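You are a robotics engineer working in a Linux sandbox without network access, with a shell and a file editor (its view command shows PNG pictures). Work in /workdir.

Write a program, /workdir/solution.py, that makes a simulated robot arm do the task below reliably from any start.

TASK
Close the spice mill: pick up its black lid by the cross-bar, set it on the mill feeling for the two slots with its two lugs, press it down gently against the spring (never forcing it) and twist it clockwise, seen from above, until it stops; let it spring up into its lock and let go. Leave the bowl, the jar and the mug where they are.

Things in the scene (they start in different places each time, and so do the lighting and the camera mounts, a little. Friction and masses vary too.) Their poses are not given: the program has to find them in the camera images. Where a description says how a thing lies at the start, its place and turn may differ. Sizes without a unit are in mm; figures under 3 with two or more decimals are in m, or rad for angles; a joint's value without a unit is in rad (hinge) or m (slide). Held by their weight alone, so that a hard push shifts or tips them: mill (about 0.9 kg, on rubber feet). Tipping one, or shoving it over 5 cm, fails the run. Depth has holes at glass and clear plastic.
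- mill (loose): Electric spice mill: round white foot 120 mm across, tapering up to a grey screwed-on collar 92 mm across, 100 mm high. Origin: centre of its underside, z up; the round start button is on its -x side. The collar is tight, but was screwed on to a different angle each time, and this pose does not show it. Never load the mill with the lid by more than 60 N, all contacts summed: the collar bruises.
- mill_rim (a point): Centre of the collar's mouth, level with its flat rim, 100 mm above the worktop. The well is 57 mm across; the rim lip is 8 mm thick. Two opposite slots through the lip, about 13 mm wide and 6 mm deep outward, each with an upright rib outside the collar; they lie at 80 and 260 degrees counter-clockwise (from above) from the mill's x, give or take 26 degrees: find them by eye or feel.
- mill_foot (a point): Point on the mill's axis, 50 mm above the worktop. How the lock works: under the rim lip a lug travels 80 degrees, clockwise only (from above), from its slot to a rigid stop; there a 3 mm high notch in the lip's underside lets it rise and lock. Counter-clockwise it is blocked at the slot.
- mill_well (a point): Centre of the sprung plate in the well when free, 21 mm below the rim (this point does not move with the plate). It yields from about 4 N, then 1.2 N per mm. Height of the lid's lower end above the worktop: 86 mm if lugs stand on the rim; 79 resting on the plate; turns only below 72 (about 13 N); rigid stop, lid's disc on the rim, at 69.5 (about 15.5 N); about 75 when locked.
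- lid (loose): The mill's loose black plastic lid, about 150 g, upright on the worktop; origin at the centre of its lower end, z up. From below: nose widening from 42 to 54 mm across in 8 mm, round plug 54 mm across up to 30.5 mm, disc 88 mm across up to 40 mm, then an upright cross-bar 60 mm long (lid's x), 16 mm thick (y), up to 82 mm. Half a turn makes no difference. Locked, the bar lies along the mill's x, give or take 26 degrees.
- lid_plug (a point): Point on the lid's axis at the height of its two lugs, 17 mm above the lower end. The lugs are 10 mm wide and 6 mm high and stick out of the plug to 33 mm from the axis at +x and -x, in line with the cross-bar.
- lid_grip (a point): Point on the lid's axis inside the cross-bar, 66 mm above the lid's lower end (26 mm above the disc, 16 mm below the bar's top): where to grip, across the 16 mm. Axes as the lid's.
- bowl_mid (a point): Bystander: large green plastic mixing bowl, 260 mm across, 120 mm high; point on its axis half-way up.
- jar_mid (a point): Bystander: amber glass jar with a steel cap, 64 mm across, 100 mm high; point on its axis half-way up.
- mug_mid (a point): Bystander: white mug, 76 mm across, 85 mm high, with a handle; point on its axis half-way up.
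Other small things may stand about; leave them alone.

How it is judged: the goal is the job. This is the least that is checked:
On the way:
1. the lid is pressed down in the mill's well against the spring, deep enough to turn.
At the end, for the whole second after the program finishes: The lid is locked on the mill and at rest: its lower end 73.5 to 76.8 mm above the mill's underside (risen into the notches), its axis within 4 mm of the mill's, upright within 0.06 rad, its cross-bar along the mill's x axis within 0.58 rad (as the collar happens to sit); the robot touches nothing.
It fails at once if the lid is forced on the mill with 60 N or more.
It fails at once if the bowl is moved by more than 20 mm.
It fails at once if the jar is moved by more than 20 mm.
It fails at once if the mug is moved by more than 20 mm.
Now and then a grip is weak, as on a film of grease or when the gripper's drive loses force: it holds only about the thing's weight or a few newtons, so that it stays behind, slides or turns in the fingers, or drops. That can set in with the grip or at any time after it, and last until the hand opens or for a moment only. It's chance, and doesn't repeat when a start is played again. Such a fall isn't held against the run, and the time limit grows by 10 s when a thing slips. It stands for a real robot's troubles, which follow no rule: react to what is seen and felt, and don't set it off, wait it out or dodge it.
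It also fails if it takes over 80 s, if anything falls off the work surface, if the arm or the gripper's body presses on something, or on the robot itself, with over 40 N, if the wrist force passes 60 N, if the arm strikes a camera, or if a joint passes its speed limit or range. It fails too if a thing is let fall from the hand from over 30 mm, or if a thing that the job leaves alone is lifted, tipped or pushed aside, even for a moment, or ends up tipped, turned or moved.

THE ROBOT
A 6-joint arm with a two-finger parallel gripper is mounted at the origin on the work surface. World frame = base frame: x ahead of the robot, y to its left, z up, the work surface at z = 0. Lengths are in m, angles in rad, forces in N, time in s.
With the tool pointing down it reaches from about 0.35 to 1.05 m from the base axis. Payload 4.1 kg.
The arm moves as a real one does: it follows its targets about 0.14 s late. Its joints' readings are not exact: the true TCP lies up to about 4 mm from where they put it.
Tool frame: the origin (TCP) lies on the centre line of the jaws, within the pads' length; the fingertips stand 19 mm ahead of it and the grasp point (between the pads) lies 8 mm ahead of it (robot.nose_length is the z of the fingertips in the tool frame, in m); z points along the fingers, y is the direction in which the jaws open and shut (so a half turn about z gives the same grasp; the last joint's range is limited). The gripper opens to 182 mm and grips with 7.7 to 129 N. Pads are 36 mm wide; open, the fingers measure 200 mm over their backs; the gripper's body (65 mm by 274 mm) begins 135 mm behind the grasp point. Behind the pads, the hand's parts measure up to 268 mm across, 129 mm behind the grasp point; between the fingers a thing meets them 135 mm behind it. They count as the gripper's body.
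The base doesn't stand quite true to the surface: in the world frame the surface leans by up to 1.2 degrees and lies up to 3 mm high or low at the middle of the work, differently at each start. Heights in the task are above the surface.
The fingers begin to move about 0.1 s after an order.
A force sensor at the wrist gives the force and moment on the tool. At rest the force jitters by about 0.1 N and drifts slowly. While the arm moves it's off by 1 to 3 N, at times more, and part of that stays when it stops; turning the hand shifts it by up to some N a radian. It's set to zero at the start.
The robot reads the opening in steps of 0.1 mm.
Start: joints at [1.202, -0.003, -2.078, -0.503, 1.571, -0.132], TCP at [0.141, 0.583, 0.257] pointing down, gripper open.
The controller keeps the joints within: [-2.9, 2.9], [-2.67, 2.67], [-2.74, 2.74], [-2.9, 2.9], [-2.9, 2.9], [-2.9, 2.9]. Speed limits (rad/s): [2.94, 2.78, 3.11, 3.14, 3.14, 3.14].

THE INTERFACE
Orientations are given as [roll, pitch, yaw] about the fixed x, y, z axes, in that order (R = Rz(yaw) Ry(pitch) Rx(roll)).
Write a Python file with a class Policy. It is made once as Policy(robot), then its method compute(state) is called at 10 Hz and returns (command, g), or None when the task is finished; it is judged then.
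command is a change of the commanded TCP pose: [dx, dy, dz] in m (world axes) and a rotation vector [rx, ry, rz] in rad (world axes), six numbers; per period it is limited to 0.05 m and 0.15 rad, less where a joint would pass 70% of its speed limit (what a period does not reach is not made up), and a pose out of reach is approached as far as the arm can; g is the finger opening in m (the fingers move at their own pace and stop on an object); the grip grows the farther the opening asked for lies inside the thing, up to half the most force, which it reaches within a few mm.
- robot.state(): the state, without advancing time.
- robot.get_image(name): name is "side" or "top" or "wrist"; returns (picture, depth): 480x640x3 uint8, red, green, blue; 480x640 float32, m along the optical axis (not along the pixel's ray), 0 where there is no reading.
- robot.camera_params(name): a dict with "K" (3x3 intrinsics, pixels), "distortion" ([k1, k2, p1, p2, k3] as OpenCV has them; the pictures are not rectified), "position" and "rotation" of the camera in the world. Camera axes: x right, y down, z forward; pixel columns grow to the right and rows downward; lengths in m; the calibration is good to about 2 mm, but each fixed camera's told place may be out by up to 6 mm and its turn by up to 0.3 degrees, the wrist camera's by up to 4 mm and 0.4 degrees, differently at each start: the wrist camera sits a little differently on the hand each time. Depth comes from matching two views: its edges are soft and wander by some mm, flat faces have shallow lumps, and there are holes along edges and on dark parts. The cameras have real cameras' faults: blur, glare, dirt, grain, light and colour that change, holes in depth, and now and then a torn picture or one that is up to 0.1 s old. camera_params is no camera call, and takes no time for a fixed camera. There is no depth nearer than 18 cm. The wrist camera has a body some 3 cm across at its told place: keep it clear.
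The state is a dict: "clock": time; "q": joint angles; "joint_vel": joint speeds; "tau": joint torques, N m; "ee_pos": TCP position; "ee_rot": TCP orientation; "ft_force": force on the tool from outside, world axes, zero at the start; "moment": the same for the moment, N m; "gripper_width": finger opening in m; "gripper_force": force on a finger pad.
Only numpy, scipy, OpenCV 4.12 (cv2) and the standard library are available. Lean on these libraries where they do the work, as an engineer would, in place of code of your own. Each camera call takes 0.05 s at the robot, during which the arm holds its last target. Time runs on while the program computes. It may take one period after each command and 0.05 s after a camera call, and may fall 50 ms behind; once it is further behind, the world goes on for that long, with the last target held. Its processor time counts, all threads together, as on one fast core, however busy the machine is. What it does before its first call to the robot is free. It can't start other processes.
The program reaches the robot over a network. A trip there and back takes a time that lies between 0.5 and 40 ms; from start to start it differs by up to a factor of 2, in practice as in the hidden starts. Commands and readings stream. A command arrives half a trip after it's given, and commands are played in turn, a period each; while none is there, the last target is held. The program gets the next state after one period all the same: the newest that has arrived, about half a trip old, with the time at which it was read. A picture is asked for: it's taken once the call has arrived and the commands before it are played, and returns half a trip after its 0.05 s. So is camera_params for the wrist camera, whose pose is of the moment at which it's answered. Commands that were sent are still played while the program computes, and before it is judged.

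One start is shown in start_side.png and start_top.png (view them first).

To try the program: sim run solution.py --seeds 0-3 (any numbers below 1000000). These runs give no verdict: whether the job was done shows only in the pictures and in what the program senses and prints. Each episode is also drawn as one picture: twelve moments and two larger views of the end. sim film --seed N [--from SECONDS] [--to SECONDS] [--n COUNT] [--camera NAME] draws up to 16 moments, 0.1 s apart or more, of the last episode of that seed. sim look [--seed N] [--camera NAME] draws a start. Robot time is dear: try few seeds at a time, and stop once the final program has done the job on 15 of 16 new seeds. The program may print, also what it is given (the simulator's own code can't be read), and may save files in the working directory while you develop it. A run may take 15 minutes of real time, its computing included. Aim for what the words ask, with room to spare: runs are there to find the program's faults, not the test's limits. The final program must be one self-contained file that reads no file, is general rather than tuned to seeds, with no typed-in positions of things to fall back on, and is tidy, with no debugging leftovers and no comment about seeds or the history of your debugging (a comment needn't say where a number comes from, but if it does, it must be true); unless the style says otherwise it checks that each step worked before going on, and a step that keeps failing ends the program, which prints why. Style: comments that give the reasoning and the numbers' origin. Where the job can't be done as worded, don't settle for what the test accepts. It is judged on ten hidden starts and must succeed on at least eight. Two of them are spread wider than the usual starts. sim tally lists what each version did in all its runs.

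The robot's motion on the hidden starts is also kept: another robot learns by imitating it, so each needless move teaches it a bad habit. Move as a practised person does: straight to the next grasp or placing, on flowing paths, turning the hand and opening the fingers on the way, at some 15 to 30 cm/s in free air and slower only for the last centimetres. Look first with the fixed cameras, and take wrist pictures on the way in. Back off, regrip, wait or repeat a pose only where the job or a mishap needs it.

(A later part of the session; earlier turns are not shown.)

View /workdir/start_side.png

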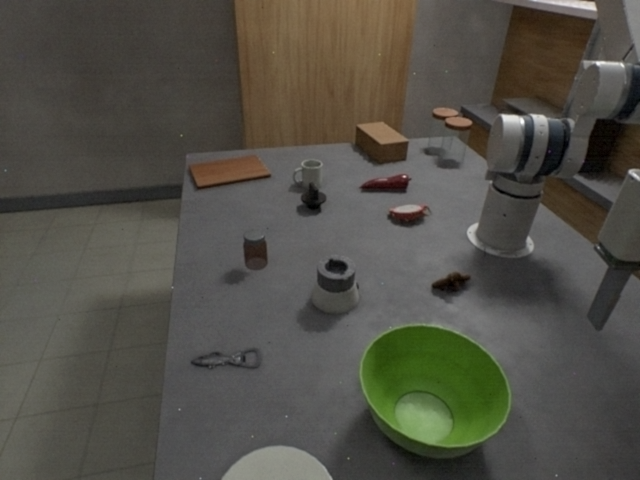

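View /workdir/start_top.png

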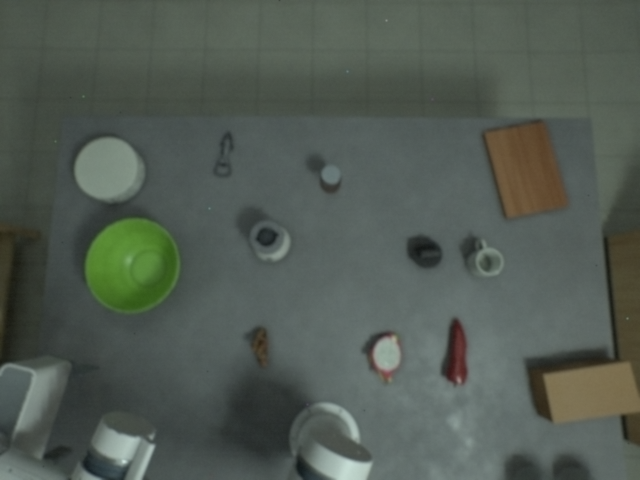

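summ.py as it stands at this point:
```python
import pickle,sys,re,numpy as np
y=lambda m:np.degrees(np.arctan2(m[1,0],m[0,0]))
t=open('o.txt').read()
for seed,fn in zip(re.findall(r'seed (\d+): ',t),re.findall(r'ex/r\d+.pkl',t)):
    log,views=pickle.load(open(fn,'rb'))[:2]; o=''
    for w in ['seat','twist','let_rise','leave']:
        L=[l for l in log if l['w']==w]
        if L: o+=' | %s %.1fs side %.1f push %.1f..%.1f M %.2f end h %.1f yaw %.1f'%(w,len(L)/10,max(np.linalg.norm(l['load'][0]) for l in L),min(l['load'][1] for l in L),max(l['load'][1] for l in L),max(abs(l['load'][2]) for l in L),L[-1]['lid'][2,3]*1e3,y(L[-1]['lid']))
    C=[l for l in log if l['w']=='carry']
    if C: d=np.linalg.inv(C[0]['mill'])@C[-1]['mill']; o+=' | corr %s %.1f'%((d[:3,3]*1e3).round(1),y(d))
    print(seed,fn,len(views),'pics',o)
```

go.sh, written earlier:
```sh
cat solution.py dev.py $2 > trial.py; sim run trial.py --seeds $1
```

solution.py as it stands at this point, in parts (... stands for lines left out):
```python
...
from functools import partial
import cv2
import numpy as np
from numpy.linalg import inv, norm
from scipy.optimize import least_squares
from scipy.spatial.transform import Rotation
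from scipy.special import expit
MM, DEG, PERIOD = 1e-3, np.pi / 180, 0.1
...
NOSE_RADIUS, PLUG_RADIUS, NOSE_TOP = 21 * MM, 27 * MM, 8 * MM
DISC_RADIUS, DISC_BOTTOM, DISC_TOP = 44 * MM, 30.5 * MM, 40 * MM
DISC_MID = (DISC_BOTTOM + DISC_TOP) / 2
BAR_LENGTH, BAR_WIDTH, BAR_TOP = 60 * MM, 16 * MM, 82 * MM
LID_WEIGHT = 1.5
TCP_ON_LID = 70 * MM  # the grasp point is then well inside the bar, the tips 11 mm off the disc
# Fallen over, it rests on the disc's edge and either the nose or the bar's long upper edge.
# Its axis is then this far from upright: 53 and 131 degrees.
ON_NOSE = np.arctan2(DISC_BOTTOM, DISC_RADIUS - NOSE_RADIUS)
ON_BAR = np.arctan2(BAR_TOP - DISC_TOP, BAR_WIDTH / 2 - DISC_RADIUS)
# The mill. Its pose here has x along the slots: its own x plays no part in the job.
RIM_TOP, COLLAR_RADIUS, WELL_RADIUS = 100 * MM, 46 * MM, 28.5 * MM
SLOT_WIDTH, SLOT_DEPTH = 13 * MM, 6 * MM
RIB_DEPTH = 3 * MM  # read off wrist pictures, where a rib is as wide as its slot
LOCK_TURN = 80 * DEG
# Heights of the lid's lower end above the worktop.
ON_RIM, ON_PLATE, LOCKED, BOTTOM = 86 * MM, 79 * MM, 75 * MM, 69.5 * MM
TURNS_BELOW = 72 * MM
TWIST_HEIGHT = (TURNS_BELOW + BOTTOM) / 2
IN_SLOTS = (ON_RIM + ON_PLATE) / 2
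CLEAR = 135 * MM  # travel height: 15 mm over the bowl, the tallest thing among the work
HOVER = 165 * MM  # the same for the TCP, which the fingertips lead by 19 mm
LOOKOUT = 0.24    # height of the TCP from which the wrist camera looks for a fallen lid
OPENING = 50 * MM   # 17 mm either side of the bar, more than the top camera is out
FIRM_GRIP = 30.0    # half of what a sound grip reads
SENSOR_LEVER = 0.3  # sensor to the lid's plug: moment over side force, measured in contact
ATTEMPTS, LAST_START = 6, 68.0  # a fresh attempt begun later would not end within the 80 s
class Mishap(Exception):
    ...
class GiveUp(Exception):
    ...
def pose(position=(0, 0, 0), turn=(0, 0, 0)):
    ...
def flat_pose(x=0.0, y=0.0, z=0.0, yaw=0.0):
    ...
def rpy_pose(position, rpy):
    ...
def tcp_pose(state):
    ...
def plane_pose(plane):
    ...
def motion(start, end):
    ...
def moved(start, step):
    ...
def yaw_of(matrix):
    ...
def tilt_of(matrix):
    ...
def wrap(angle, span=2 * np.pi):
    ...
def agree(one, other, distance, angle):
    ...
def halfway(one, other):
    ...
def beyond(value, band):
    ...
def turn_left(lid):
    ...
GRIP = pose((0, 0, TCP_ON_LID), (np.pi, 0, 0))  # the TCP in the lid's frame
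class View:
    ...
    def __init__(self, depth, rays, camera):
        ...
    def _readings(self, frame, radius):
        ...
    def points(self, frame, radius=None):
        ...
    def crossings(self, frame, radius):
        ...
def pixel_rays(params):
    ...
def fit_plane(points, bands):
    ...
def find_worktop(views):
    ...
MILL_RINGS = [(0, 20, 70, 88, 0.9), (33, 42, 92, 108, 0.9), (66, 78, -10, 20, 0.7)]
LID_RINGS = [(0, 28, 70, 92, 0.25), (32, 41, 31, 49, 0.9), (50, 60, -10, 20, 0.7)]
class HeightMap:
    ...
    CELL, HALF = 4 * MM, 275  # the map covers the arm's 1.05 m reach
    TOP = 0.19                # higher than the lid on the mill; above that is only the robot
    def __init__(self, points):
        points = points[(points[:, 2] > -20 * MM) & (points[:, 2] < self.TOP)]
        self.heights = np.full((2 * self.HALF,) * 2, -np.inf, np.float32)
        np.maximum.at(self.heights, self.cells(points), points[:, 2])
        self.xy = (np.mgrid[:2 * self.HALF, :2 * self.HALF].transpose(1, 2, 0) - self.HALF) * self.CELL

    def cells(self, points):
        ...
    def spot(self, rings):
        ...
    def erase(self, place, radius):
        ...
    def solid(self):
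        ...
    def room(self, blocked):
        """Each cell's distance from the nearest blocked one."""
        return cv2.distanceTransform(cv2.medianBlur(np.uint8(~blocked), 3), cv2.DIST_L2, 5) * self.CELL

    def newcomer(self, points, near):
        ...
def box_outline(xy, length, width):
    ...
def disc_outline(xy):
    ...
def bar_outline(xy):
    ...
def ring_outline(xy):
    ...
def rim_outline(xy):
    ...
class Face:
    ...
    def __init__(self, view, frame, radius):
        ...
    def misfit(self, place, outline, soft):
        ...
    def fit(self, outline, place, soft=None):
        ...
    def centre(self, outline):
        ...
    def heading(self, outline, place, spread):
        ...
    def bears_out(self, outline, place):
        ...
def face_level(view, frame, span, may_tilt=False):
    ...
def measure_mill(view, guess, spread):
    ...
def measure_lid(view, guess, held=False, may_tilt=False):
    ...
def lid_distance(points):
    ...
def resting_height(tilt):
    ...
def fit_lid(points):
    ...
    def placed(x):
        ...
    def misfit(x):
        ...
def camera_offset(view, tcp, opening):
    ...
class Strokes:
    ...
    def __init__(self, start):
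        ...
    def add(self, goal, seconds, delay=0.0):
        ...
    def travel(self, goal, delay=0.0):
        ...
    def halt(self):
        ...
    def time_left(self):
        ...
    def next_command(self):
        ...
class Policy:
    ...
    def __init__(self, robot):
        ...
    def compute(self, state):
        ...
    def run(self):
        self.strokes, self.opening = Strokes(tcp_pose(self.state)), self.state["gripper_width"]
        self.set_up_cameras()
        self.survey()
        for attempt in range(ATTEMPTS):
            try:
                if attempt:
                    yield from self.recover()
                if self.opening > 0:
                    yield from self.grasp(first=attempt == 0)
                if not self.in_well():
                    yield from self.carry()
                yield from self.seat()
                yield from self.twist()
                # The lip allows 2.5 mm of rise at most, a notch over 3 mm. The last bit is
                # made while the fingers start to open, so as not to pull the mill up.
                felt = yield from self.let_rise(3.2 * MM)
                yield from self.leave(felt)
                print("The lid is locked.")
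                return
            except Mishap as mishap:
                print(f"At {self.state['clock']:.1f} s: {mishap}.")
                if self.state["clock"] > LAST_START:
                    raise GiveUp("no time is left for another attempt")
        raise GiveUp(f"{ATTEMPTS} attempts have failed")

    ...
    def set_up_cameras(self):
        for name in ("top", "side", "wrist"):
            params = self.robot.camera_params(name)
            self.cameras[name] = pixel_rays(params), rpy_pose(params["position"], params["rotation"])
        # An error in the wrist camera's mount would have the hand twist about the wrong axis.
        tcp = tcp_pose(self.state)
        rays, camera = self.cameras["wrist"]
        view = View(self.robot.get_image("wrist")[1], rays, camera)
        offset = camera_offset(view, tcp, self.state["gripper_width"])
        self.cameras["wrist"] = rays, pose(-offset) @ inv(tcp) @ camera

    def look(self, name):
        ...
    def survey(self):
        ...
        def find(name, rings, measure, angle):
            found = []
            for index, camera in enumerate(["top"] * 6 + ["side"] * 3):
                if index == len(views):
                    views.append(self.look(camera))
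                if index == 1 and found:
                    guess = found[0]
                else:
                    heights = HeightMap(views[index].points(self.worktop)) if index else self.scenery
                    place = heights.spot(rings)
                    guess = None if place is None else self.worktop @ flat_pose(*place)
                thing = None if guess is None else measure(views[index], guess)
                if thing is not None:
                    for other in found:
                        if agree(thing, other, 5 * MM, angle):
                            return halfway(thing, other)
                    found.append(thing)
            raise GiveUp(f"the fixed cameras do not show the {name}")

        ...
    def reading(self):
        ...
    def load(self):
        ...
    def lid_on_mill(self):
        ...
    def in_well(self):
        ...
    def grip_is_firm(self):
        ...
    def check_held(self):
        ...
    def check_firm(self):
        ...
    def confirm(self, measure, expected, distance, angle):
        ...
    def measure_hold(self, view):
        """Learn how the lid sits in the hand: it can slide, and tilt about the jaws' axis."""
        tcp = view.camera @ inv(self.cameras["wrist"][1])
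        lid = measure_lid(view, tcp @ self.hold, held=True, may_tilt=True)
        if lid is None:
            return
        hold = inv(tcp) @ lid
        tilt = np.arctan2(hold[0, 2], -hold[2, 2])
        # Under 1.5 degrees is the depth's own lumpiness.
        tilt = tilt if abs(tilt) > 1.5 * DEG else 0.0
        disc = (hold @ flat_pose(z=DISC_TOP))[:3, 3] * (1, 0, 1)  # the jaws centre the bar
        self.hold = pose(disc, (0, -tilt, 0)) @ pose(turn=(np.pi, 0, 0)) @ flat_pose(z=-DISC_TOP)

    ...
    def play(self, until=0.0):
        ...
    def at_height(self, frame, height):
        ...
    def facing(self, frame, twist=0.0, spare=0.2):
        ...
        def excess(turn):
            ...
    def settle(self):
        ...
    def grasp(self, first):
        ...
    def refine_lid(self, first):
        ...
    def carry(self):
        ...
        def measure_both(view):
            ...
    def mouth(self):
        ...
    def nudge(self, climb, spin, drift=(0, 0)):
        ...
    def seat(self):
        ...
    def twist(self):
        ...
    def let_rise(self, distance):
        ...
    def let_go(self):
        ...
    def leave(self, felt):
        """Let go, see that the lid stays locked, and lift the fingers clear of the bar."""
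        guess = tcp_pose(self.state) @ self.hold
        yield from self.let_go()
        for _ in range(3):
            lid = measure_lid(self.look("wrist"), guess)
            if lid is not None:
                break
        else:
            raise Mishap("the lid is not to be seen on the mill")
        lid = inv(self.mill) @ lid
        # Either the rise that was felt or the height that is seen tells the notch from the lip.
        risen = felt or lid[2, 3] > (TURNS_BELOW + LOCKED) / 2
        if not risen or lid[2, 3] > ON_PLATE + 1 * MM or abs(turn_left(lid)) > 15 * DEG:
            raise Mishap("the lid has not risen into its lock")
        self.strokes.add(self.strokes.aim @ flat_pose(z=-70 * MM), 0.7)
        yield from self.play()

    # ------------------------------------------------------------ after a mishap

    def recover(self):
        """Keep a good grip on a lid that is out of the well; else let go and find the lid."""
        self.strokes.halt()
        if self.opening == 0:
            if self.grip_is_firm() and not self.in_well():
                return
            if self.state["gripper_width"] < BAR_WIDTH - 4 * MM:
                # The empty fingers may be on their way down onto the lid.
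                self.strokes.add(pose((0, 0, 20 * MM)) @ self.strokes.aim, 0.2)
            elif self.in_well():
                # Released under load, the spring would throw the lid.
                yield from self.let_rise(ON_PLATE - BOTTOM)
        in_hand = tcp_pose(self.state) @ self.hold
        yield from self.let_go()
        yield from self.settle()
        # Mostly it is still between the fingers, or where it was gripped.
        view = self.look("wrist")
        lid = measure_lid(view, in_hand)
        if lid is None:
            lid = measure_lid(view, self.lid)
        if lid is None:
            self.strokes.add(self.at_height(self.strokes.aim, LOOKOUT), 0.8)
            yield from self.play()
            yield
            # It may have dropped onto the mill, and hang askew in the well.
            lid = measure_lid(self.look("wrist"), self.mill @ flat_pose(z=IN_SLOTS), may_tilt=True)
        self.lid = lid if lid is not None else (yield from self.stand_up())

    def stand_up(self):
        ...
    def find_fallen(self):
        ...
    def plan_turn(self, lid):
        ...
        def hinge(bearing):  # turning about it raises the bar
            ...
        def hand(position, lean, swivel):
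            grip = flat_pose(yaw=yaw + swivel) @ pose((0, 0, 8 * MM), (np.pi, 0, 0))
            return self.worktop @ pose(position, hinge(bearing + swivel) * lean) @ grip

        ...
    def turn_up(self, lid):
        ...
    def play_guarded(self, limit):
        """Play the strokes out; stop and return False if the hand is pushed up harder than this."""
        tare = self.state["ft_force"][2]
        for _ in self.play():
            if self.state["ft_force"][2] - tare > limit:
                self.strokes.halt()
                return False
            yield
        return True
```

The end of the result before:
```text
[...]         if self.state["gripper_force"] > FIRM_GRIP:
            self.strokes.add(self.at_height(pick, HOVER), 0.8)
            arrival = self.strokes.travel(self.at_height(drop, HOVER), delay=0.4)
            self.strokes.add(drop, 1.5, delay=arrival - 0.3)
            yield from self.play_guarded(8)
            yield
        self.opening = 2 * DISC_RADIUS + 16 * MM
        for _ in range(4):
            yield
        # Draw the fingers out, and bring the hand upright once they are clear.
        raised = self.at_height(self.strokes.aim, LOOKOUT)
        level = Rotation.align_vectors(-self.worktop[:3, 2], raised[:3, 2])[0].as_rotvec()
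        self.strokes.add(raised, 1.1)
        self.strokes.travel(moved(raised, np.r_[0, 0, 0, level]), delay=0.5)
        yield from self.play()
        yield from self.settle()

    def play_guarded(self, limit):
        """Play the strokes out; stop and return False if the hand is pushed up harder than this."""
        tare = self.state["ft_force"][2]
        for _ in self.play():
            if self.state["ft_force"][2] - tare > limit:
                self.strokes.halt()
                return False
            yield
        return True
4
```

```bash
cd /workdir; python3 - <<'E'
exec(open('ed.py').read())
s=s.replace('turn_left','turn_to_go')
rep("  # read off wrist pictures, where a rib is as wide as its slot","  # matched to wrist pictures, where a rib is as wide as its slot")
rep('''        # Under 1.5 degrees is the depth's own lumpiness.
        tilt = tilt if abs(tilt) > 1.5 * DEG else 0.0''','''        # The depth's lumps feign a degree or so of tilt: heed only what is well beyond that.
        tilt = tilt if abs(tilt) > 2.5 * DEG else 0.0''')
rep('''                # The lip allows 2.5 mm of rise at most, a notch over 3 mm. The last bit is
                # made while the fingers start to open, so as not to pull the mill up.
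''','''                # Under the lip it can rise 2.5 mm at most, into the notches about 4. It rises
                # the last bit while the fingers start to open, so the mill is not pulled up.
''')
rep('''                print("The lid is locked.")
''','')
rep('''        self.strokes.add(self.strokes.aim @ flat_pose(z=-70 * MM), 0.7)
        yield from self.play()
''','''        self.strokes.add(self.strokes.aim @ flat_pose(z=-70 * MM), 0.7)
        yield from self.play()
        print(f"Locked: the lid is seen {lid[2, 3] / MM:.1f} mm up, turned by "
              f"{(LOCK_TURN - turn_to_go(lid)) / DEG:.0f} degrees; its rise was "
              f"{'felt' if felt else 'not felt'}.")
''')
rep('''        self.xy = (np.mgrid[:2 * self.HALF, :2 * self.HALF].transpose(1, 2, 0) - self.HALF) * self.CELL
''','''        self.xy = (np.dstack(np.indices(self.heights.shape)) - self.HALF) * self.CELL
''')
rep('''        return cv2.distanceTransform(cv2.medianBlur(np.uint8(~blocked), 3), cv2.DIST_L2, 5) * self.CELL
''','''        free = cv2.medianBlur(np.uint8(~blocked), 3)
        return cv2.distanceTransform(free, cv2.DIST_L2, 5) * self.CELL
''')
rep('''            self.cameras[name] = pixel_rays(params), rpy_pose(params["position"], params["rotation"])
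''','''            camera = rpy_pose(params["position"], params["rotation"])
            self.cameras[name] = pixel_rays(params), camera
''')
rep('''                    heights = HeightMap(views[index].points(self.worktop)) if index else self.scenery
                    place = heights.spot(rings)
''','''                    chart = HeightMap(views[index].points(self.worktop)) if index else self.scenery
                    place = chart.spot(rings)
''')
rep('''        self.strokes.halt()
        if self.opening == 0:''','''        self.strokes.halt()
        if self.opening == 0:''')
rep('''        lid = inv(self.mill) @ lid
        # Either''','''        lid = inv(self.mill) @ lid
        # Either''')
rep('''            grip = flat_pose(yaw=yaw + swivel)''','''            # The grasp point, 8 mm ahead of the TCP, goes to the disc's centre.
            grip = flat_pose(yaw=yaw + swivel)''')
save()
d=open('dev.py').read()
d=d[:d.index("_tl=")]
open('dev.py','w').write(d)
E
sed -n 340,752p solution.py; (bash go.sh 11-11 inj_c.py; bash go.sh 16-16 inj_slot.py) | tee o.txt; python3 summ.py
```

```text
def measure_mill(view, guess, spread):
    """The mill's pose from its rim, with the slots within spread of the guess, or None."""
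    rim = face_level(view, guess @ flat_pose(z=RIM_TOP), 13 * MM)
    if rim is None:
        return None
    face = Face(view, rim, 70 * MM)
    place = face.heading(rim_outline, face.centre(ring_outline), spread)
    if not face.bears_out(rim_outline, place):
        return None
    return rim @ flat_pose(*place[:2], -RIM_TOP, place[2])


def measure_lid(view, guess, held=False, may_tilt=False):
    """The lid's pose from its disc and bar, or None. In the hand the jaws set the bar's line."""
    disc = face_level(view, guess @ flat_pose(z=DISC_TOP), 30 * MM if held else 20 * MM, may_tilt)
    if disc is None:
        return None
    face = Face(view, disc, 70 * MM)
    place = face.centre(disc_outline)
    if not face.bears_out(disc_outline, place):
        return None
    lid = disc @ flat_pose(*place[:2], -DISC_TOP)
    if held:
        return lid
    face = Face(view, lid @ flat_pose(z=BAR_TOP), 40 * MM)
    if face.hit.sum() < 20:
        return None
    return lid @ flat_pose(yaw=face.heading(bar_outline, np.zeros(3), np.pi / 2)[2])


def lid_distance(points):
    """Roughly the signed distance of points, given in the lid's frame, from its surface."""
    radius, z = np.hypot(points[:, 0], points[:, 1]), points[:, 2]
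    plug = np.maximum(radius - np.interp(z, (0, NOSE_TOP), (NOSE_RADIUS, PLUG_RADIUS)),
                      np.maximum(-z, z - DISC_TOP))
    disc = np.maximum(radius - DISC_RADIUS, np.maximum(DISC_BOTTOM - z, z - DISC_TOP))
    bar = np.maximum(bar_outline(points), np.maximum(DISC_BOTTOM - z, z - BAR_TOP))
    return np.minimum(np.minimum(plug, disc), bar)


def resting_height(tilt):
    """Height of the disc's centre when the lid touches the worktop at this tilt."""
    corners = ((NOSE_RADIUS, 0), (DISC_RADIUS, DISC_BOTTOM), (DISC_RADIUS, DISC_TOP),
               (BAR_WIDTH / 2, BAR_TOP))
    return max(radius * np.sin(tilt) + (DISC_MID - z) * np.cos(tilt) for radius, z in corners)


def fit_lid(points):
    """The pose of a lid lying any way up, or None: the best fit from each way it can rest."""
    points = points[::len(points) // 250 + 1].astype(float)

    def placed(x):
        return pose(x[:3], x[3:]) @ flat_pose(z=-DISC_MID)

    def misfit(x):
        return lid_distance((points - x[:3]) @ cv2.Rodrigues(x[3:])[0] + (0, 0, DISC_MID))

    centre = np.r_[points[:, :2].mean(0), resting_height(ON_NOSE)]
    starts = [(0, 0, roll * DEG) for roll in (0, 60, 120)]
    starts += [(bearing * DEG, tilt, roll * DEG) for bearing in range(0, 360, 45)
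               for tilt, roll in ((ON_NOSE, 0), (ON_NOSE, 90), (ON_BAR, 90))]
    fits = [least_squares(misfit, np.r_[centre, Rotation.from_euler("ZYZ", start).as_rotvec()],
                          x_scale=[MM] * 3 + [2 * DEG] * 3, loss="soft_l1", f_scale=2 * MM,
                          max_nfev=20, ftol=1e-3) for start in starts]
    best = min(fits, key=lambda fit: fit.cost)
    return placed(best.x) if np.mean(abs(best.fun) < 3 * MM) > 0.75 else None


def camera_offset(view, tcp, opening):
    """How far off the wrist camera sees the open fingers, in the tool's x and y.

    Their inner faces lie at half the opening, their sides at half the pads' 36 mm width."""
    points = view.points(tcp)
    points = points[(abs(points[:, 2] + 10 * MM) < 20 * MM) & (abs(points[:, 0]) < 30 * MM)]
    offsets = []
    for side in (-1, 1):
        outward = side * points[:, 1] - opening / 2
        inner = outward[(abs(outward) < 8 * MM) & (points[:, 0] < 10 * MM)]
        if len(inner) < 30:
            return np.zeros(3)
        flank = points[abs(outward - np.median(inner) - 4 * MM) < 2 * MM, 0]
        if len(flank) < 10:
            return np.zeros(3)
        offsets.append((np.median(flank) - 18 * MM, side * np.median(inner), 0))
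    return np.clip(np.mean(offsets, axis=0), -5 * MM, 5 * MM)


# ---------------------------------------------------------------- moving

class Strokes:
    """The commanded TCP pose as a sum of smooth strokes. Strokes that overlap in time round off
    the corner between them, and a correction can be laid over a move that is under way."""

    def __init__(self, start):
        self.sent = self.aim = start
        self.running = []  # [periods done, periods in all, step]

    def add(self, goal, seconds, delay=0.0):
        self.running.append([-delay / PERIOD, seconds / PERIOD, motion(self.aim, goal)])
        self.aim = goal

    def travel(self, goal, delay=0.0):
        """Add a straight move through free air; returns the time from now at which it ends."""
        start, step = self.aim[:2, 3], motion(self.aim, goal)
        # A stroke peaks at 1.5 times its mean speed: this keeps it to some 0.3 m/s and 1.3 rad/s.
        seconds = round(max(0.5 + norm(step[:3]) / 0.25, 0.3 + norm(step[3:]) / 0.9), 1)
        self.add(goal, seconds, delay)
        # The arm's reach ends 0.35 m from the base: bow a path that would cut near it outward.
        middle = start + step[:2] / 2
        bow = min(0.42, norm(start), norm(goal[:2, 3])) - norm(middle)
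        if bow > 0:
            self.add(pose((*(bow * middle / norm(middle)), 0)) @ goal, seconds / 2, delay)
            self.add(goal, seconds / 2, delay + seconds / 2)
        return delay + seconds

    def halt(self):
        self.aim, self.running = self.sent, []

    def time_left(self):
        return max((total - done for done, total, _ in self.running), default=0) * PERIOD

    def next_command(self):
        target = self.aim
        for stroke in reversed(self.running):
            stroke[0] += 1
            share = np.clip(stroke[0] / stroke[1], 0, 1)
            target = moved(target, (share ** 2 * (3 - 2 * share) - 1) * stroke[2])
        self.running = [stroke for stroke in self.running if stroke[0] < stroke[1] - 1e-6]
        # Stay inside the controller's 0.05 m and 0.15 rad: what it cuts off is not made up.
        step = motion(self.sent, target)
        step /= max(1, norm(step[:3]) / 0.045, norm(step[3:]) / 0.14)
        self.sent = moved(self.sent, step)
        return step


class Policy:
    """The job is a generator that yields once a period; compute() turns that into commands."""

    def __init__(self, robot):
        self.robot = robot
        self.job = self.run()
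        self.state = self.strokes = self.opening = None
        self.cameras = {}                     # name: (pixel rays, pose in the world or the tool)
        self.worktop = self.mill = self.lid = None
        self.scenery = None                   # height map of everything but the lid
        self.hold = inv(GRIP)                 # the lid in the tool's frame
        self.tare = np.zeros(6)

    def compute(self, state):
        self.state = state
        try:
            next(self.job)
        except StopIteration:
            return None
        except GiveUp as reason:
            print(f"Giving up: {reason}.")
            return None
        return self.strokes.next_command(), self.opening

    def run(self):
        self.strokes, self.opening = Strokes(tcp_pose(self.state)), self.state["gripper_width"]
        self.set_up_cameras()
        self.survey()
        for attempt in range(ATTEMPTS):
            try:
                if attempt:
                    yield from self.recover()
                if self.opening > 0:
                    yield from self.grasp(first=attempt == 0)
                if not self.in_well():
                    yield from self.carry()
                yield from self.seat()
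                yield from self.twist()
                # Under the lip it can rise 2.5 mm at most, into the notches about 4. It rises
                # the last bit while the fingers start to open, so the mill is not pulled up.
                felt = yield from self.let_rise(3.2 * MM)
                yield from self.leave(felt)
                return
            except Mishap as mishap:
                print(f"At {self.state['clock']:.1f} s: {mishap}.")
                if self.state["clock"] > LAST_START:
                    raise GiveUp("no time is left for another attempt")
        raise GiveUp(f"{ATTEMPTS} attempts have failed")

    # ------------------------------------------------------------ senses

    def set_up_cameras(self):
        for name in ("top", "side", "wrist"):
            params = self.robot.camera_params(name)
            camera = rpy_pose(params["position"], params["rotation"])
            self.cameras[name] = pixel_rays(params), camera
        # An error in the wrist camera's mount would have the hand twist about the wrong axis.
        tcp = tcp_pose(self.state)
        rays, camera = self.cameras["wrist"]
        view = View(self.robot.get_image("wrist")[1], rays, camera)
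        offset = camera_offset(view, tcp, self.state["gripper_width"])
        self.cameras["wrist"] = rays, pose(-offset) @ inv(tcp) @ camera

    def look(self, name):
        rays, camera = self.cameras[name]
        before = self.robot.state()
        depth = self.robot.get_image(name)[1]
        if name == "wrist":
            # The picture dates from the start of the call's 0.05 s; the arm moves on meanwhile.
            after = self.robot.state()
            share = max(1 - 0.05 / max(after["clock"] - before["clock"], 0.05), 0)
            tcp = tcp_pose(before)
            camera = moved(tcp, share * motion(tcp, tcp_pose(after))) @ camera
        return View(depth, rays, camera)

    def survey(self):
        """Find the worktop, the mill and the lid. Two pictures must agree, as one may be torn.
        The top camera sees them best; the side camera steps in if it fails."""
        views = [self.look("top")]
        self.worktop = find_worktop([views[0], self.look("side")])
        self.scenery = HeightMap(views[0].points(self.worktop))

        def find(name, rings, measure, angle):
            found = []
            for index, camera in enumerate(["top"] * 6 + ["side"] * 3):
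                if index == len(views):
                    views.append(self.look(camera))
                if index == 1 and found:
                    guess = found[0]
                else:
                    chart = HeightMap(views[index].points(self.worktop)) if index else self.scenery
                    place = chart.spot(rings)
                    guess = None if place is None else self.worktop @ flat_pose(*place)
                thing = None if guess is None else measure(views[index], guess)
                if thing is not None:
                    for other in found:
                        if agree(thing, other, 5 * MM, angle):
                            return halfway(thing, other)
                    found.append(thing)
            raise GiveUp(f"the fixed cameras do not show the {name}")

        self.mill = find("mill", MILL_RINGS, partial(measure_mill, spread=np.pi / 2), 8 * DEG)
        self.lid = find("lid", LID_RINGS, measure_lid, 15 * DEG)
        self.scenery.erase((inv(self.worktop) @ self.lid)[:3, 3], DISC_RADIUS + 15 * MM)

    def reading(self):
        return np.r_[self.state["ft_force"], self.state["moment"]]

    def load(self):
        """(Side force as x and y, upward force, torque about the vertical) on the held lid.

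        The side force is taken from the moments, which drift far less than the forces do."""
        wrench = self.reading() - self.tare
        force, moment = wrench[:3] @ self.worktop[:3, :3], wrench[3:] @ self.worktop[:3, :3]
        return np.array([-moment[1], moment[0]]) / SENSOR_LEVER, force[2], moment[2]

    def lid_on_mill(self):
        """The held lid's pose in the mill's frame, going by the arm's readings."""
        return inv(self.mill) @ tcp_pose(self.state) @ self.hold

    def in_well(self):
        place = self.lid_on_mill()[:3, 3]
        return norm(place[:2]) < 10 * MM and place[2] < IN_SLOTS

    def grip_is_firm(self):
        """A bar that turns in weak jaws prises them apart: 2.5 mm is 4 degrees on these pads."""
        gap = self.state["gripper_width"] - BAR_WIDTH
        return self.state["gripper_force"] > FIRM_GRIP and abs(gap) < 2.5 * MM

    def check_held(self):
        if self.state["gripper_width"] < BAR_WIDTH - 4 * MM:
            raise Mishap("the lid has slipped out of the hand")

    def check_firm(self):
        """For when the lid stands on something, so that it can be gripped afresh."""
        self.check_held()
        if not self.grip_is_firm():
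            raise Mishap("the grip is weak")

    def confirm(self, measure, expected, distance, angle):
        """A pose from the wrist camera, or None. A picture may be stale or torn, so a result
        far from the expected one must be borne out by the next."""
        for _ in range(4):
            found = measure(self.look("wrist"))
            if found is not None:
                if agree(found, expected, distance, angle):
                    return found
                expected = found
            yield
        return None

    def measure_hold(self, view):
        """Learn how the lid sits in the hand: it can slide, and tilt about the jaws' axis."""
        tcp = view.camera @ inv(self.cameras["wrist"][1])
        lid = measure_lid(view, tcp @ self.hold, held=True, may_tilt=True)
        if lid is None:
            return
        hold = inv(tcp) @ lid
        tilt = np.arctan2(hold[0, 2], -hold[2, 2])
        # The depth's lumps feign a degree or so of tilt: heed only what is well beyond that.
        tilt = tilt if abs(tilt) > 2.5 * DEG else 0.0
        disc = (hold @ flat_pose(z=DISC_TOP))[:3, 3] * (1, 0, 1)  # the jaws centre the bar
        self.hold = pose(disc, (0, -tilt, 0)) @ pose(turn=(np.pi, 0, 0)) @ flat_pose(z=-DISC_TOP)

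    # ------------------------------------------------------------ free moves

    def play(self, until=0.0):
        """Let the strokes run until that many seconds of them are left."""
        while self.strokes.time_left() > until + 1e-6:
            yield

    def at_height(self, frame, height):
        """The frame shifted along the worktop's normal to that height."""
        rise = height - (inv(self.worktop) @ frame)[2, 3]
        return pose(rise * self.worktop[:3, 2]) @ frame

    def facing(self, frame, twist=0.0, spare=0.2):
        """Of a frame and its half turn, the one the hand reaches with the least turning while
        the last joint has room for a clockwise twist and some to spare. With the tool down,
        that joint's angle grows with the arm's bearing and falls with the hand's yaw."""
        tcp = tcp_pose(self.state)
        swing = np.arctan2(frame[1, 3], frame[0, 3]) - np.arctan2(tcp[1, 3], tcp[0, 3])
        nearest = wrap(yaw_of(frame) - yaw_of(tcp), np.pi)

        def excess(turn):
            joint = self.state["q"][5] + swing - turn
            return max(abs(joint), abs(joint + twist), 2.9 - spare)

        turn = min((nearest, nearest - np.copysign(np.pi, nearest)), key=excess)
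        halves = round(wrap(yaw_of(tcp) + turn - yaw_of(frame)) / np.pi)
        return frame @ flat_pose(yaw=halves * np.pi)

    def settle(self):
        """Let the arm come to rest. If it fell short of its commands, go on from where it is."""
        for _ in range(3):
            yield
        error = motion(self.strokes.aim, tcp_pose(self.state))
        if norm(error[:3]) > 12 * MM or norm(error[3:]) > 3 * DEG:
            self.strokes = Strokes(tcp_pose(self.state))

    def grasp(self, first):
        """Swoop down onto the bar, taking a wrist picture as the hand begins to sink."""
        self.opening = OPENING
        self.lid = self.facing(self.lid)
        grip = self.lid @ GRIP
        if norm((inv(grip) @ self.strokes.aim)[:2, 3]) > 15 * MM or first:
            above = self.at_height(grip, max(HOVER, grip[2, 3] + 60 * MM))
            self.strokes.add(grip, 1.1, delay=self.strokes.travel(above) - 0.4)
            yield from self.play(until=0.7)
            yield from self.refine_lid(first)
        else:
            self.strokes.travel(grip)
        yield from self.play(until=0.1)
        self.opening = 0.0  # the fingers start 0.1 s late, and meet the bar as the arm settles
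        for _ in range(7):
            yield
            if self.grip_is_firm():
                break
        # The arm may have stopped a little short; the jaws square and centre the bar.
        self.hold = inv(GRIP)
        self.hold[:3, 3] = (inv(tcp_pose(self.state)) @ self.lid)[:3, 3] * (1, 0, 1)
        self.tare = self.reading() - (0, 0, LID_WEIGHT, 0, 0, 0)  # as it will be once lifted
        self.check_firm()

    def refine_lid(self, first):
        lid = yield from self.confirm(lambda view: measure_lid(view, self.lid), self.lid,
                                      10 * MM, 12 * DEG)
        if lid is None:
            raise Mishap("the wrist camera does not show the lid where it should be")
        if first:
            # The top camera is out by about as much at the mill as it proves to be here.
            self.mill = pose(lid[:3, 3] - self.lid[:3, 3]) @ self.mill
        self.lid = self.facing(lid)
        self.strokes.add(self.lid @ GRIP, 0.5)

    def carry(self):
        """Lift the lid over to the mill in one arch, lugs turned to the slots on the way."""
        self.mill = self.facing(self.mill, twist=LOCK_TURN + 10 * DEG)
        lifted = self.at_height(self.strokes.aim @ self.hold, CLEAR) @ inv(self.hold)
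        above = self.at_height(self.mill, CLEAR) @ inv(self.hold)
        # Sideways only from half-way up: the fingers have then left a bar that stays behind.
        self.strokes.add(lifted, 0.8)
        self.strokes.add(self.mouth(), 0.9, delay=self.strokes.travel(above, delay=0.4) - 0.2)
        readings = []
        for _ in self.play(until=0.5):
            self.check_held()
            readings.append(self.reading())
            yield

        # One picture shows the lid in the hand and, past the disc's edge, the collar with a
        # rib, so the camera's own errors cancel. Failing that, the top camera's word stands.
        def measure_both(view):
            self.measure_hold(view)
            return measure_mill(view, self.mill, 14 * DEG)

        mill = yield from self.confirm(measure_both, self.mill, 6 * MM, 6 * DEG)
        if mill is not None:
            self.mill = mill
        self.strokes.add(self.mouth(), 0.4)
        for _ in self.play(until=0.1):
            self.check_held()
            readings.append(self.reading())
            yield
        # The sensor shifts as the hand moves and turns: zero it on the last of the free air.
        self.tare = np.median(readings[-5:], axis=0)

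    def mouth(self):
        """The TCP's pose with the lid's nose just over the well."""
        return self.mill @ flat_pose(z=RIM_TOP + 1 * MM) @ inv(self.hold)

    # ------------------------------------------------------------ moves in contact

    def nudge(self, climb, spin, drift=(0, 0)):
        """Move the lid at these speeds along and about its axis for a period, while it gives
        way sideways. The arm answers a quarter of a second late, so 8 mm/s carries it 2 mm too
        far: less than the plug's 3 mm of play, and it cannot rattle from wall to wall."""
        side = np.clip(beyond(self.load()[0], 0.7) * 1.0 * MM + drift, -8 * MM, 8 * MM)
        axes = self.worktop[:3, :3]
seed 11: ran (15.92 s, 0.13 s of it while the program computed)
  peaks (forces smoothed over 0.04 s; joint_speed as a share of its limit): {'wrist_N': 24.96, 'joint_speed': 0.36}
  printed:
    At 6.6 s: the lid has slipped out of the hand.
    felt True hold [-2.5 -0.  72.8] tilt 0.0
    Locked: the lid is seen 76.2 mm up, turned by 81 degrees; its rise was felt.
    ex/r28022.pkl
seed 11 drawn, picture: /workdir/pics/film_32_11.png
1 run
seed 16: ran (27.2 s, 0.16 s of it while the program computed)
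  peaks (forces smoothed over 0.04 s; joint_speed as a share of its limit): {'wrist_N': 31.56, 'joint_speed': 0.47}
  printed:
    felt True hold [ 1.4  0.  69.9] tilt 0.0
    Locked: the lid is seen 75.0 mm up, turned by 80 degrees; its rise was felt.
    ex/r28548.pkl
seed 16 drawn, picture: /workdir/pics/film_33_16.png
1 run
11 ex/r28022.pkl 10 pics  | seat 0.9s side 2.2 push 1.5..11.1 M 0.06 end h 71.9 yaw -0.5 | twist 2.7s side 3.5 push 10.8..24.8 M 0.15 end h 71.3 yaw -81.2 | let_rise 0.7s side 5.1 push 7.9..11.9 M 0.17 end h 74.2 yaw -80.9 | leave 0.9s side 3.2 push -2.3..7.1 M 0.07 end h 131.6 yaw -81.1 | corr [-0.  0.  0.] -0.0
16 ex/r28548.pkl 9 pics  | seat 13.1s side 11.6 push -1.2..34.4 M 0.29 end h 71.7 yaw 13.0 | twist 2.6s side 6.0 push 13.3..15.0 M 0.19 end h 70.5 yaw -80.7 | let_rise 0.5s side 7.8 push 9.9..14.6 M 0.23 end h 73.1 yaw -80.7 | leave 0.9s side 3.0 push -0.4..9.2 M 0.05 end h 118.3 yaw -80.6 | corr [ 5.4 -2.5  3.1] -9.0
```

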